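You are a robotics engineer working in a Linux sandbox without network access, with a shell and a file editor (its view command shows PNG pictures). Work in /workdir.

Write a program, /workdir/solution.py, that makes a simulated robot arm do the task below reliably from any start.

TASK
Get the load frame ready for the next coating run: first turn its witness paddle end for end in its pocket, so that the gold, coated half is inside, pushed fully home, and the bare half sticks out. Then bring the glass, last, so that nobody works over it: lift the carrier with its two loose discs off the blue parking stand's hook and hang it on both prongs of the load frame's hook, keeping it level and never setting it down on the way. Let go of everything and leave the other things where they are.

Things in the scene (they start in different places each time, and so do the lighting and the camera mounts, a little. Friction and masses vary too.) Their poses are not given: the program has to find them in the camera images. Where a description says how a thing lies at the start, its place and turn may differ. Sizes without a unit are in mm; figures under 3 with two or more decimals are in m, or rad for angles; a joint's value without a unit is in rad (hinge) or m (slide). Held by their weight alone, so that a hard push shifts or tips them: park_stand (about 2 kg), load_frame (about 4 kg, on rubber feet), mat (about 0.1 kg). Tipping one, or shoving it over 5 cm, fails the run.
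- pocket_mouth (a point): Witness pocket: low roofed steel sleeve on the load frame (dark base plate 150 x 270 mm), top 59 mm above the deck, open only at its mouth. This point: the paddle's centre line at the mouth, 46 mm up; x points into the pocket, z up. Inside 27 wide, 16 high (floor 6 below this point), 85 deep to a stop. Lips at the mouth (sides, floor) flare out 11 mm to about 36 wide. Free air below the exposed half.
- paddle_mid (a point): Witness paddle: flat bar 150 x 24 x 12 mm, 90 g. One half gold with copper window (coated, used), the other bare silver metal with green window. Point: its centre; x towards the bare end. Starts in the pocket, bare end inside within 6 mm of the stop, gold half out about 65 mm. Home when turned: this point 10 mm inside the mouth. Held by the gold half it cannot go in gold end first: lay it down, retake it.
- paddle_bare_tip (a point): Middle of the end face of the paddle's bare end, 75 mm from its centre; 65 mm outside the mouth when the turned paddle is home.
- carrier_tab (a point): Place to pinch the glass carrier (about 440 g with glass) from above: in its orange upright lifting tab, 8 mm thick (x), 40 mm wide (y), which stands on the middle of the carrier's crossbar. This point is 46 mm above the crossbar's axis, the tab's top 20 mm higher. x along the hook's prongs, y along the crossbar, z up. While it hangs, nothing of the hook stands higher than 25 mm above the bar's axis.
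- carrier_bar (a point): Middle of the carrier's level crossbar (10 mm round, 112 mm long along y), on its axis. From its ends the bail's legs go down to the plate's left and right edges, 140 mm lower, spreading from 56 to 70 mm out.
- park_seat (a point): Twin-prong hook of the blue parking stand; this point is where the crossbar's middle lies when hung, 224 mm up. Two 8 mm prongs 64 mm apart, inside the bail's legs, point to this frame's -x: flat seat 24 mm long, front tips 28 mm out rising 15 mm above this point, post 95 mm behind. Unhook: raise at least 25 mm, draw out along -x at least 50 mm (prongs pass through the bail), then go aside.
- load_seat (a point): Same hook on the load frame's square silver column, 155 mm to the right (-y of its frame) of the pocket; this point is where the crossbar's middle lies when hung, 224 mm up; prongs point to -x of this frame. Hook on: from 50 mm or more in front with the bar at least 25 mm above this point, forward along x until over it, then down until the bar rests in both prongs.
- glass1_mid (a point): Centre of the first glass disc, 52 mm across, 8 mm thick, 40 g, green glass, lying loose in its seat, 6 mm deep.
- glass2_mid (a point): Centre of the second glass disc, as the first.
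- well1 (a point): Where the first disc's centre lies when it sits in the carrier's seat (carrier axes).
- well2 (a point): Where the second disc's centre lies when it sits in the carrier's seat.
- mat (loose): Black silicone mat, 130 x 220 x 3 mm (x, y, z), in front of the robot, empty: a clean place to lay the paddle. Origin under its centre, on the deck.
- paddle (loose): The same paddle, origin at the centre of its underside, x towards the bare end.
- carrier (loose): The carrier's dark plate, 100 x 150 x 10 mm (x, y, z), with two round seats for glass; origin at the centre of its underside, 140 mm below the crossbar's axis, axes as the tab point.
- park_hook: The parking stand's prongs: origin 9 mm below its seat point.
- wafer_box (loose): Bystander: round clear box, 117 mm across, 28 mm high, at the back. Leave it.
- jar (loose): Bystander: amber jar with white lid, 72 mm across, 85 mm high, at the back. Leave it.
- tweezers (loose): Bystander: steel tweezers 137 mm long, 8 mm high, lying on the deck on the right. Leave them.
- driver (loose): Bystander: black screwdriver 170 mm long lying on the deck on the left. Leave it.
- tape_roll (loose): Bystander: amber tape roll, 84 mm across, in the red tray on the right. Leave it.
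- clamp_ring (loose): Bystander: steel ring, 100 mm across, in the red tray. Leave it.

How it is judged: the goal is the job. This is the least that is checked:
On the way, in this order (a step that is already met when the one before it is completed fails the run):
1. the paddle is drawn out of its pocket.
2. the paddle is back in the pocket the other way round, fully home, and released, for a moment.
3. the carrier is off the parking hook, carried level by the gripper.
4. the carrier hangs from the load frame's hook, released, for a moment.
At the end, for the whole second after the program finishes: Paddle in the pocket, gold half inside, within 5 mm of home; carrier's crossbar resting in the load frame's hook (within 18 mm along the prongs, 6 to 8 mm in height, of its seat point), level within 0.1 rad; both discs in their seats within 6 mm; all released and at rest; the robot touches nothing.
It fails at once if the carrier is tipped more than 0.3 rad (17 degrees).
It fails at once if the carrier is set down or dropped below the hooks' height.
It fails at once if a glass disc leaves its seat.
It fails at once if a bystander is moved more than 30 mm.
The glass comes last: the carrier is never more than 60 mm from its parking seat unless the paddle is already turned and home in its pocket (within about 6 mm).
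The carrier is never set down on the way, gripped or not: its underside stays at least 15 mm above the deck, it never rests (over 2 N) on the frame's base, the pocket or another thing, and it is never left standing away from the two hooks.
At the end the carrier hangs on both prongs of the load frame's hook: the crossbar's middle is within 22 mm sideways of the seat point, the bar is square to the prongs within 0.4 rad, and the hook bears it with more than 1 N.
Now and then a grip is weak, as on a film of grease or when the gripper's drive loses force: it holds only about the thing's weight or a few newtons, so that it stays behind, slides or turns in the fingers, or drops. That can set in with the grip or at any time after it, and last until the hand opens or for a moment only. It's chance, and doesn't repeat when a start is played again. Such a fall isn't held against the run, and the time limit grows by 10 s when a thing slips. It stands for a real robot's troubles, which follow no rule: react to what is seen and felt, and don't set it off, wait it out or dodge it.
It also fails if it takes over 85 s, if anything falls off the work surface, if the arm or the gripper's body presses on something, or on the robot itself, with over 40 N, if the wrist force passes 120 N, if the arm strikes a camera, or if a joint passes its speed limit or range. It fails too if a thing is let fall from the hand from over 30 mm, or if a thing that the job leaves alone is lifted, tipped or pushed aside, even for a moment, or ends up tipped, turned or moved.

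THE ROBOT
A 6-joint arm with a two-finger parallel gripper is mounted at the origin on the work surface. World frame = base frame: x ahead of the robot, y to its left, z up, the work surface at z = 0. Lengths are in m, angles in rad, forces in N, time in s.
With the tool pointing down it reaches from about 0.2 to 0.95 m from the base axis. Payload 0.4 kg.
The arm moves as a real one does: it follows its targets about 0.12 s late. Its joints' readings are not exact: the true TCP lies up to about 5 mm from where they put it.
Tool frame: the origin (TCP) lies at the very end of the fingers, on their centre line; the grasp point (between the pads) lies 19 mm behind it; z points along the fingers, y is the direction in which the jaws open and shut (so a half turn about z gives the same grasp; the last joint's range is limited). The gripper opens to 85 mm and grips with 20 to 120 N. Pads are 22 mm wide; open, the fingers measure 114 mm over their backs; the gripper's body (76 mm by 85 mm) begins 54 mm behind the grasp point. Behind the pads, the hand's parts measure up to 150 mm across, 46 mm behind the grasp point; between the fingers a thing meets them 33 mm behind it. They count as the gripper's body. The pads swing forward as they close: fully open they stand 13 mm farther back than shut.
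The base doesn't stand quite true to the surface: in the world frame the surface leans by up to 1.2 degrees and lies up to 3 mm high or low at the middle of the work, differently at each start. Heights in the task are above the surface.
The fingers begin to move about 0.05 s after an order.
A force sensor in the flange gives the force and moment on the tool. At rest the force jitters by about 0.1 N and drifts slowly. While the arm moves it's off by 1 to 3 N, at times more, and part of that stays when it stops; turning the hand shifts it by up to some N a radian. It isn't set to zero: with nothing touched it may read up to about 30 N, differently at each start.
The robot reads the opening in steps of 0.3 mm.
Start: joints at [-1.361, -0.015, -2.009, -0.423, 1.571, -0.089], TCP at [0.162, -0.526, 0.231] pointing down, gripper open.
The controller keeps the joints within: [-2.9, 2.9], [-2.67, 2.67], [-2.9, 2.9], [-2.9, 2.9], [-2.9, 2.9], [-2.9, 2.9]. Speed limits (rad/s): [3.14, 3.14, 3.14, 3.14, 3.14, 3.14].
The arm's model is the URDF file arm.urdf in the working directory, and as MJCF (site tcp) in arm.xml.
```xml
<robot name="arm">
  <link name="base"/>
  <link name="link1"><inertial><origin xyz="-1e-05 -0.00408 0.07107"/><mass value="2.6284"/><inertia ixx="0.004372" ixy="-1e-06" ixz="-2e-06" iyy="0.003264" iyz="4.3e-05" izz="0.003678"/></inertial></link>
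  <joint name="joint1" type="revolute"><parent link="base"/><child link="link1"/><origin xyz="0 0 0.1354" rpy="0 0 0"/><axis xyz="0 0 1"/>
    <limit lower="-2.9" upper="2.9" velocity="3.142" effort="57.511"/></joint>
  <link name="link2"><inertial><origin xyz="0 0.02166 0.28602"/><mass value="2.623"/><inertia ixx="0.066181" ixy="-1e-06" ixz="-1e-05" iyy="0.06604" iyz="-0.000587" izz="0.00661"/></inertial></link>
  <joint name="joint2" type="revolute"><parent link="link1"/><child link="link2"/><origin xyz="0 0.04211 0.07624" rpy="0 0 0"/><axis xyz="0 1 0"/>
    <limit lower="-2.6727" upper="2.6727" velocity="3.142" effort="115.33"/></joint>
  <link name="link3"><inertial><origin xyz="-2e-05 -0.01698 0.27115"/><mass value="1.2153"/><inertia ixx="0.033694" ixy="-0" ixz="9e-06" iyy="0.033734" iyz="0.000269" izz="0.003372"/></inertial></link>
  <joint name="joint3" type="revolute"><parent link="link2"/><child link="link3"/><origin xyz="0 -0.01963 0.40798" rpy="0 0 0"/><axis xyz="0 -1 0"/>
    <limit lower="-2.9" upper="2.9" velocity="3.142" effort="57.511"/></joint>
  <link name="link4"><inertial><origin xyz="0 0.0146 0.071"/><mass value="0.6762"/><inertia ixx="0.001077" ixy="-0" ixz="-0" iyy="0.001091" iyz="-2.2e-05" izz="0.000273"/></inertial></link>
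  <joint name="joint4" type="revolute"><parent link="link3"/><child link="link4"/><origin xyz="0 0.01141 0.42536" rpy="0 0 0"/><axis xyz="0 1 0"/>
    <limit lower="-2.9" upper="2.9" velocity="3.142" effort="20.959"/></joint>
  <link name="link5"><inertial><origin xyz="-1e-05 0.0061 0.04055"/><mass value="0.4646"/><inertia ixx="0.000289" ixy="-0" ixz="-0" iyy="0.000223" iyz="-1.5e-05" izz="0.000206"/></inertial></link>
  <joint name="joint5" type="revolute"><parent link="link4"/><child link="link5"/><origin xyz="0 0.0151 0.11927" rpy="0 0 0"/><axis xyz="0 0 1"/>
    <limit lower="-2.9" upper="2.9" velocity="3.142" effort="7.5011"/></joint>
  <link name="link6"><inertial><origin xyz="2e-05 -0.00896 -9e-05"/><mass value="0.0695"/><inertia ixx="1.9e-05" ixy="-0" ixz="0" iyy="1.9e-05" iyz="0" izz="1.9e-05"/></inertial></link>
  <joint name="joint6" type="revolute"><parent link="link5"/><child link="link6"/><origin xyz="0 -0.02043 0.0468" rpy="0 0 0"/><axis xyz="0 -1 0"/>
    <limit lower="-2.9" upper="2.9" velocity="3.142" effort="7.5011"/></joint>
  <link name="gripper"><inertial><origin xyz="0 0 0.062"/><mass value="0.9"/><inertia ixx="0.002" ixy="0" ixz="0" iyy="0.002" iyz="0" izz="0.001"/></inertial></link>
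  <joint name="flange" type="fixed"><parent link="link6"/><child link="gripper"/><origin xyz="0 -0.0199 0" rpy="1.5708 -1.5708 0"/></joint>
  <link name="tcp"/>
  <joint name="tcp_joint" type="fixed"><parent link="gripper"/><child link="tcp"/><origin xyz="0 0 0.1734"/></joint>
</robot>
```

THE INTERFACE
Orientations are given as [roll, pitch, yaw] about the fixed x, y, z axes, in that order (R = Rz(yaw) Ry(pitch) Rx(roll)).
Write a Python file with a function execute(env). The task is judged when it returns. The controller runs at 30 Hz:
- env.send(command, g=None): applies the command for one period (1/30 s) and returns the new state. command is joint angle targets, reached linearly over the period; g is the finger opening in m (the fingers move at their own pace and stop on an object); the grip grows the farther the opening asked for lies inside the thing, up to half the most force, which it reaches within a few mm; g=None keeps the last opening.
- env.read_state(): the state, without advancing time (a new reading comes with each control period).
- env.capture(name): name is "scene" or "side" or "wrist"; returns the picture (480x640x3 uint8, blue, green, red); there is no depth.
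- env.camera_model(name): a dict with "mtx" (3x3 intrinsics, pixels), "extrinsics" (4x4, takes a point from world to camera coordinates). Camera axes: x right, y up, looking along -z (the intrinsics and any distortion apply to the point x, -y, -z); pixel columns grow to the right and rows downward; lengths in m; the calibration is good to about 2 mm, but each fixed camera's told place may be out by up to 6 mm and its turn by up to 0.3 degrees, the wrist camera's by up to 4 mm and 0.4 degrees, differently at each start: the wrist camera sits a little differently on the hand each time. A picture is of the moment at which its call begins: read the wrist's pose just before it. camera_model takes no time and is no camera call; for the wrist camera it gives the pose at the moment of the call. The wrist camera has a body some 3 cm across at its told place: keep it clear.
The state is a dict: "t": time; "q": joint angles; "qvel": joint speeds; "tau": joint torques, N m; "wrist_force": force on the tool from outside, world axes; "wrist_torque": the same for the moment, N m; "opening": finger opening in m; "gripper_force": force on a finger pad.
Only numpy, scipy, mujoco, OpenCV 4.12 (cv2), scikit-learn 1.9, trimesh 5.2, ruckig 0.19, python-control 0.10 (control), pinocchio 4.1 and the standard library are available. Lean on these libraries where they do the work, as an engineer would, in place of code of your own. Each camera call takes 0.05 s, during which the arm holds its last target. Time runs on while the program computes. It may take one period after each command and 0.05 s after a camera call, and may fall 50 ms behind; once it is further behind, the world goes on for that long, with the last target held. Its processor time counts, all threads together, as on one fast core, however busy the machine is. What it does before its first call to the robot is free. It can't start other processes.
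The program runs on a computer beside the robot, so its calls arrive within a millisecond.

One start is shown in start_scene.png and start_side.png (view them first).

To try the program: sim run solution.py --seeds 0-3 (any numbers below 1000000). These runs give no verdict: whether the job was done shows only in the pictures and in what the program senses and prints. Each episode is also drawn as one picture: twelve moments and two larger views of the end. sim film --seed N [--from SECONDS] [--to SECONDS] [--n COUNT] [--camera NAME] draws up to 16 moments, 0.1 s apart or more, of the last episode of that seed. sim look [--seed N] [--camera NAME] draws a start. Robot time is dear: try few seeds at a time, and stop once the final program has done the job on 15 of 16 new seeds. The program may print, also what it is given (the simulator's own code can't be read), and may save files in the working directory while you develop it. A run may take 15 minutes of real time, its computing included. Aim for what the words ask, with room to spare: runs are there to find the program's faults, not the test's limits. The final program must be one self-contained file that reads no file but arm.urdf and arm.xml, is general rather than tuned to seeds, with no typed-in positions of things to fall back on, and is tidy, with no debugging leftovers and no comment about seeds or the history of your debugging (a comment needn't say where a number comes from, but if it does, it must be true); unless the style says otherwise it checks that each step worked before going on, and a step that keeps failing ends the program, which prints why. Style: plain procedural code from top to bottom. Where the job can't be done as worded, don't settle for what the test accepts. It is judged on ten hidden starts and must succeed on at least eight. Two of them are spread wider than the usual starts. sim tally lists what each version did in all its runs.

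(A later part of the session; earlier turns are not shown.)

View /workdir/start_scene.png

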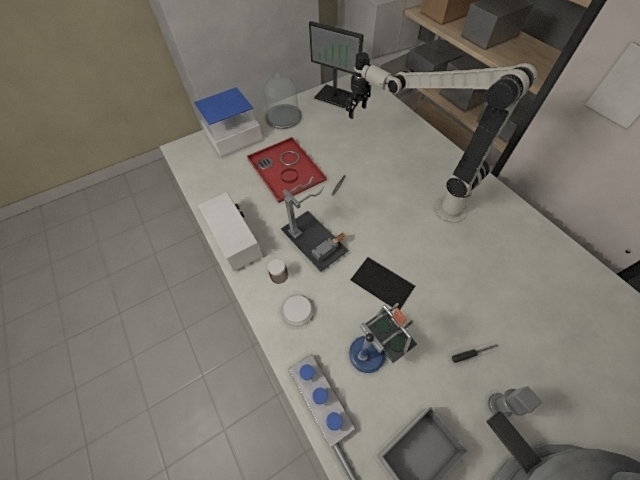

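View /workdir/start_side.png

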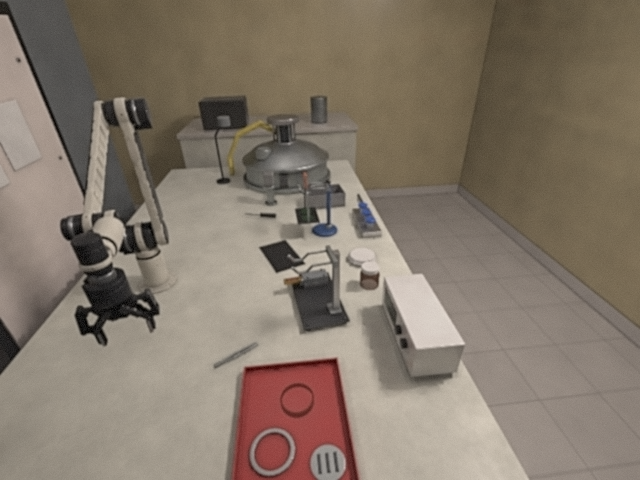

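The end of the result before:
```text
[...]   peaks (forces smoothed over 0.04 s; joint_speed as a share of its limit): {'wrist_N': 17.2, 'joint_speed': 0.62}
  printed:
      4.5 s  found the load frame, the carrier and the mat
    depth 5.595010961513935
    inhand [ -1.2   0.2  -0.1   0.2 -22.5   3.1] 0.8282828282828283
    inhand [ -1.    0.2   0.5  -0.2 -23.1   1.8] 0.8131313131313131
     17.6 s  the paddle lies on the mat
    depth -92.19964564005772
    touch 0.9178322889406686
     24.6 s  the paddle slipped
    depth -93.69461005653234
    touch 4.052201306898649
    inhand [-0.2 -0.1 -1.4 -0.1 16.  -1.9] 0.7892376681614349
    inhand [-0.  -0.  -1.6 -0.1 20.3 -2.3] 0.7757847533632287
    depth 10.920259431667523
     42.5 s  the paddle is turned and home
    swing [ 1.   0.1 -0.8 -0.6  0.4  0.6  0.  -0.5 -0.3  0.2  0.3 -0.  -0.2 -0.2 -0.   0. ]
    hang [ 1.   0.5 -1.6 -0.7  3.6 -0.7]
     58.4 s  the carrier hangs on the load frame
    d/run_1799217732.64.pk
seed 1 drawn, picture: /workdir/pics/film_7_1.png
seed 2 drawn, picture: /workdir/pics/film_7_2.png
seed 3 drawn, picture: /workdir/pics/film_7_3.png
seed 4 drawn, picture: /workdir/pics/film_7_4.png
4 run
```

```bash
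cd /workdir; python an.py d/run_1799217732.64.pk 18 34 | tail -1; cp d/m.png d/m4.png; cp d/pl.png d/pl4.png; python an.py d/run_1799217721.03.pk 8 47
```

View /workdir/d/m.png

View /workdir/d/pl.png

View /workdir/d/m4.png

View /workdir/d/pl4.png

```text
move 0.0-2.1 | move 2.1-3.3 | move 3.3-4.5 | move 4.5-6.5 | move 6.5-7.8 | move 7.8-8.7 | grip 8.7-9.3 True | move 9.4-9.7 | feel_along 9.7-11.6 False | paddle_in_hand 11.7-11.7 | move 11.7-14.4 | paddle_in_hand 14.4-14.4 | move 14.4-15.2 | feel_along 15.2-16.2 True | relax 16.2-16.9 | release 16.9-17.1 | move 17.1-17.6 | move 17.6-20.2 | move 20.2-21.2 | feel_along 21.3-22.1 True | move 22.1-23.2 | grip 23.2-23.8 True | move 23.8-24.6 | paddle_in_hand 24.6-24.6 | release 24.6-24.9 | move 24.9-25.7 | move 25.7-27.0 | move 27.0-28.8 | move 28.8-29.7 | feel_along 29.8-30.3 True | move 30.3-31.5 | grip 31.5-32.0 True | move 32.0-32.8 | paddle_in_hand 32.8-32.8 | move 32.8-35.3 | paddle_in_hand 35.3-35.3 | move 35.3-36.3 | feel_along 36.4-37.4 False | feel_along 37.4-39.0 False | feel_along 39.0-39.8 True | relax 39.8-40.5 | release 40.5-40.7 | move 40.7-41.5 | move 41.5-42.5 | move 42.5-45.4 | move 45.4-46.3 | move 46.3-47.4 | grip 47.4-48.0 True | move 48.0-48.8 | carrier_in_hand 48.8-48.8 | move 48.8-51.7 | carrier_in_hand 51.7-51.7 | move 51.7-53.1 | feel_along 53.3-54.9 True | release 54.9-55.1 | move 55.1-56.1
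[0] t=0.0 38 1.00 [  162.7  -523.2   230.4    -2.5     4.3 -1273.7] d [-1.2 -0.  -0.2  0.   0.   0. ]
[1, 2, 3] t=4.5 446 0.87 [ 570.1 -129.9    0.2   -1.8    3.2  -38.7] d [ -4.9   0.1   0.2  -1.8   3.2 -38.7]
[1, 2, 3] t=4.5 532 0.67 [648.4 154.2 222.2   2.1  11.8 137.7] d [  3.2  -1.4  -1.8   2.1  11.8 -36.8]
[1, 2, 3] t=4.5 240 0.92 [414.1  -1.5   0.2  -1.5  -0.8  -2.2] d [-0.9 -1.5  0.2 -1.5 -0.8 -2.2]
[4] t=6.8 446 0.90 [538.5 -49.3   0.9   1.3  13.3 -37.9] d [ 0.3 -0.7  0.7  3.1 10.   0.8]
[4] t=6.8 310 0.93 [544.8 -49.6  46.7   1.4  14.5 -43.2] d [-0.3 -0.1 -0.1  0.2  1.2 -5.3]
[4] t=6.8 114 0.53 [ 545.1  -49.6   47.1   -1.4  -14.4 3101.8] d [-0.  -0.   0.3 -0.1 -1.2 -2. ]
[4] t=6.8 424 0.29 [ 438.5  -41.8   11.7   -1.4   -5.7 3099.9] d [ 1.9 -0.9  1.5 -0.2  7.6  4.6]
[4] t=6.8 424 0.37 [535.2 -45.7   8.    1.3   2.8 -46.8] d [  3.    1.4  -0.9   0.1 -10.5  -0.5]
[5] t=7.7 446 0.84 [538.6 -49.6   1.    1.6  16.5 -38.1] d [ 0.2 -0.3  0.1  0.3  3.2 -0.2]
[5] t=7.7 310 0.74 [544.9 -50.1  46.9   1.4  16.5 -46.2] d [ 0.1 -0.4 -0.   0.  -0.  -3. ]
[6] t=9.2 310 0.60 [545.4 -50.1  47.2   1.2  15.4 -45. ] d [ 0.3  0.1 -0.   0.  -0.   2.6]
[7] t=11.6 424 0.72 [420.6 -45.1  49.7   1.2   1.9 -44.6] d [ -1.1   0.2  -0.6   0.2 -13.   -1. ]
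[8] t=13.7 424 0.70 [  397.7     0.6    46.6   -17.4    -9.2 -1572.5] d [ -1.    0.   -0.3   0.1 -14.7  -0.7]
[9] t=19.4 424 0.65 [  398.7    -1.3    12.1   -16.4     2.2 -1570.8] d [-0.1 -0.9 -0.  -0.   0.   2.3]
[10] t=22.8 424 0.53 [  398.8    -1.2    13.7   -16.      0.6 -1572. ] d [-0.1 -0.   0.  -0.  -0.  -1.4]
[11] t=23.6 424 0.55 [  398.5    -1.3    39.9   -16.3   -25.1 -1572.9] d [  0.4  -0.1  -4.1  -0.  -25.9  -2. ]
[12] t=25.7 424 0.59 [ 415.2  -44.6   46.6   -1.4  -41.4 3104. ] d [  0.6  -0.1  -4.5  -0.2 -27.2  -2.4]
[13] t=28.6 424 0.62 [ 416.6  -44.8   45.8   -1.7  -42.8 3101.6] d [  0.6  -0.1  -4.5  -0.2 -27.4  -2.3]
[14] t=30.7 424 0.54 [  397.6    -2.1    43.    -17.4   -23.2 -1578.4] d [  0.4  -0.1  -4.1   0.  -25.6  -1.3]
[15] t=34.1 424 0.60 [  399.4    -2.     16.5   -16.4     2.1 -1578.1] d [ 0.4  0.1 -0.   0.   0.  -4.2]
[16] t=38.5 424 0.53 [  399.4    -2.2    13.7   -15.9     0.8 -1574.5] d [ 0.4 -0.1  0.  -0.  -0.   0.7]
[17] t=39.2 424 0.62 [  398.9    -2.9    36.5   -16.7    -3.5 -1575. ] d [ 0.2 -0.4 -3.2 -0.6 -4.5  3.2]
[18] t=41.3 424 0.72 [ 415.3  -44.4   46.9   -1.7  -31.1 3107.4] d [  0.5  -0.4  -4.2  -0.3 -16.9   1.8]
[19] t=49.0 446 0.88 [538.4 -49.2   0.9   2.   16.6 -37.8] d [-0.2  0.3 -0.1  0.4  0.1  0.3]
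[19] t=49.0 310 0.31 [549.7 -49.6  46.5   2.   14.3 -34.8] d [ 0.6  0.2 -0.3 -0.1 -2.3  2.9]
[19] t=49.0 114 1.00 [ 549.7  -49.6   46.3   -1.9  -14.2 3106.1] d [-0.5 -0.2 -0.4  0.1  2.4  2.2]
[20] t=50.8 532 0.73 [649.3 152.6 222.1   0.   17.7 134.5] d [ 0.7 -1.7 -0.2 -2.   5.9 -3.3]
[21] t=51.7 532 0.76 [649.4 152.5 222.    1.   18.3 134.7] d [ 0.  -0.2 -0.   1.   0.6  0.2]
[22] t=54.1 532 0.76 [649.6 153.  259.7  -3.   23.7 136.9] d [ 0.4  0.5 -1.2 -7.8  7.1  2.3]
[23] t=57.1 532 0.71 [ 431.5 -201.2  266.5  -11.3   17.2  -37.1] d [  0.1  -0.2   0.8 -13.2  -0.8   0.6]
[24] t=61.5 532 0.70 [ 508.2 -204.8  224.6   -3.8   23.9  -36.3] d [ 1.  -1.2 -0.4 -5.8  7.3  1.5]
[25] t=61.6 532 0.73 [ 508.1 -205.   224.4   -3.    19.4  -36.2] d [-0.1 -0.1 -0.2  0.8 -4.6  0. ]
[26] t=61.8 532 0.71 [ 508.1 -205.1  224.2   -2.2   12.9  -36.8] d [-0.  -0.2 -0.2  0.9 -6.4 -0.6]
[27] t=61.9 532 0.70 [ 508.1 -205.1  224.2   -2.3   13.3  -37.1] d [ 0.   0.   0.1 -0.1  0.4 -0.3]
[28] t=62.1 532 0.68 [ 508.1 -205.1  224.2   -2.2   18.6  -36.6] d [0.  0.1 0.  0.1 5.3 0.5]
[29] t=62.2 532 0.69 [ 508.1 -205.   224.4   -3.    21.1  -37.1] d [ 0.   0.1  0.2 -0.8  2.5 -0.4]
[30] t=62.4 532 0.69 [ 508.1 -205.1  224.2   -2.2   18.4  -37.4] d [-0.  -0.1 -0.2  0.8 -2.7 -0.3]
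[31] t=62.5 532 0.69 [ 508.1 -205.1  224.3   -2.7   15.1  -37.3] d [-0.   0.   0.  -0.5 -3.3  0.1]
[32] t=62.7 532 0.69 [ 508.1 -205.   224.4   -2.7   15.4  -37. ] d [ 0.   0.1  0.1 -0.   0.3  0.3]
[33] t=62.8 532 0.68 [ 508.1 -205.   224.5   -2.7   17.6  -36.9] d [0.  0.  0.  0.  2.2 0.1]
[34] t=63.0 532 0.70 [ 508.1 -205.   224.4   -2.7   18.2  -36.8] d [-0.  -0.  -0.1  0.   0.6  0.1]
move 0.0-2.1 | move 2.1-3.3 | move 3.3-4.5 | move 4.5-6.8 | move 6.8-7.7 | move 7.7-8.6 | grip 8.6-9.2 True | move 9.3-9.6 | feel_along 9.6-11.5 False | paddle_in_hand 11.6-11.6 | move 11.6-13.7 | paddle_in_hand 13.7-13.7 | move 13.7-14.5 | feel_along 14.6-15.5 True | relax 15.5-15.9 | release 15.9-16.1 | move 16.1-16.7 | move 16.7-19.4 | move 19.4-20.3 | feel_along 20.4-21.2 True | move 21.2-22.3 | grip 22.3-22.8 True | move 22.8-23.6 | paddle_in_hand 23.6-23.6 | move 23.6-25.7 | paddle_in_hand 25.7-25.7 | move 25.7-26.5 | feel_along 26.7-27.1 True | relax 27.1-27.8 | feel_along 27.8-28.5 False | paddle_in_hand 28.6-28.6 | move 28.6-30.7 | paddle_in_hand 30.7-30.7 | move 30.7-31.7 | feel_along 31.8-32.3 True | relax 32.3-32.9 | release 32.9-33.2 | move 33.2-33.7 | move 33.7-34.1 | move 34.1-35.5 | feel_along 35.6-36.8 True | move 36.8-37.9 | grip 37.9-38.5 True | move 38.5-39.2 | paddle_in_hand 39.2-39.2 | move 39.2-41.3 | paddle_in_hand 41.3-41.3 | move 41.3-42.1 | feel_along 42.3-43.3 False | feel_along 43.3-44.9 False | feel_along 44.9-46.1 True | relax 46.1-46.8 | release 46.8-47.0 | move 47.0-47.8 | move 47.8-49.0 | move 49.0-50.8 | move 50.8-51.7 | move 51.7-52.8 | grip 52.8-53.4 True | move 53.4-54.1 | carrier_in_hand 54.1-54.1 | move 54.1-57.1 | carrier_in_hand 57.1-57.1 | move 57.1-58.7 | feel_along 58.9-60.2 True | release 60.2-60.4 | move 60.4-61.5
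```

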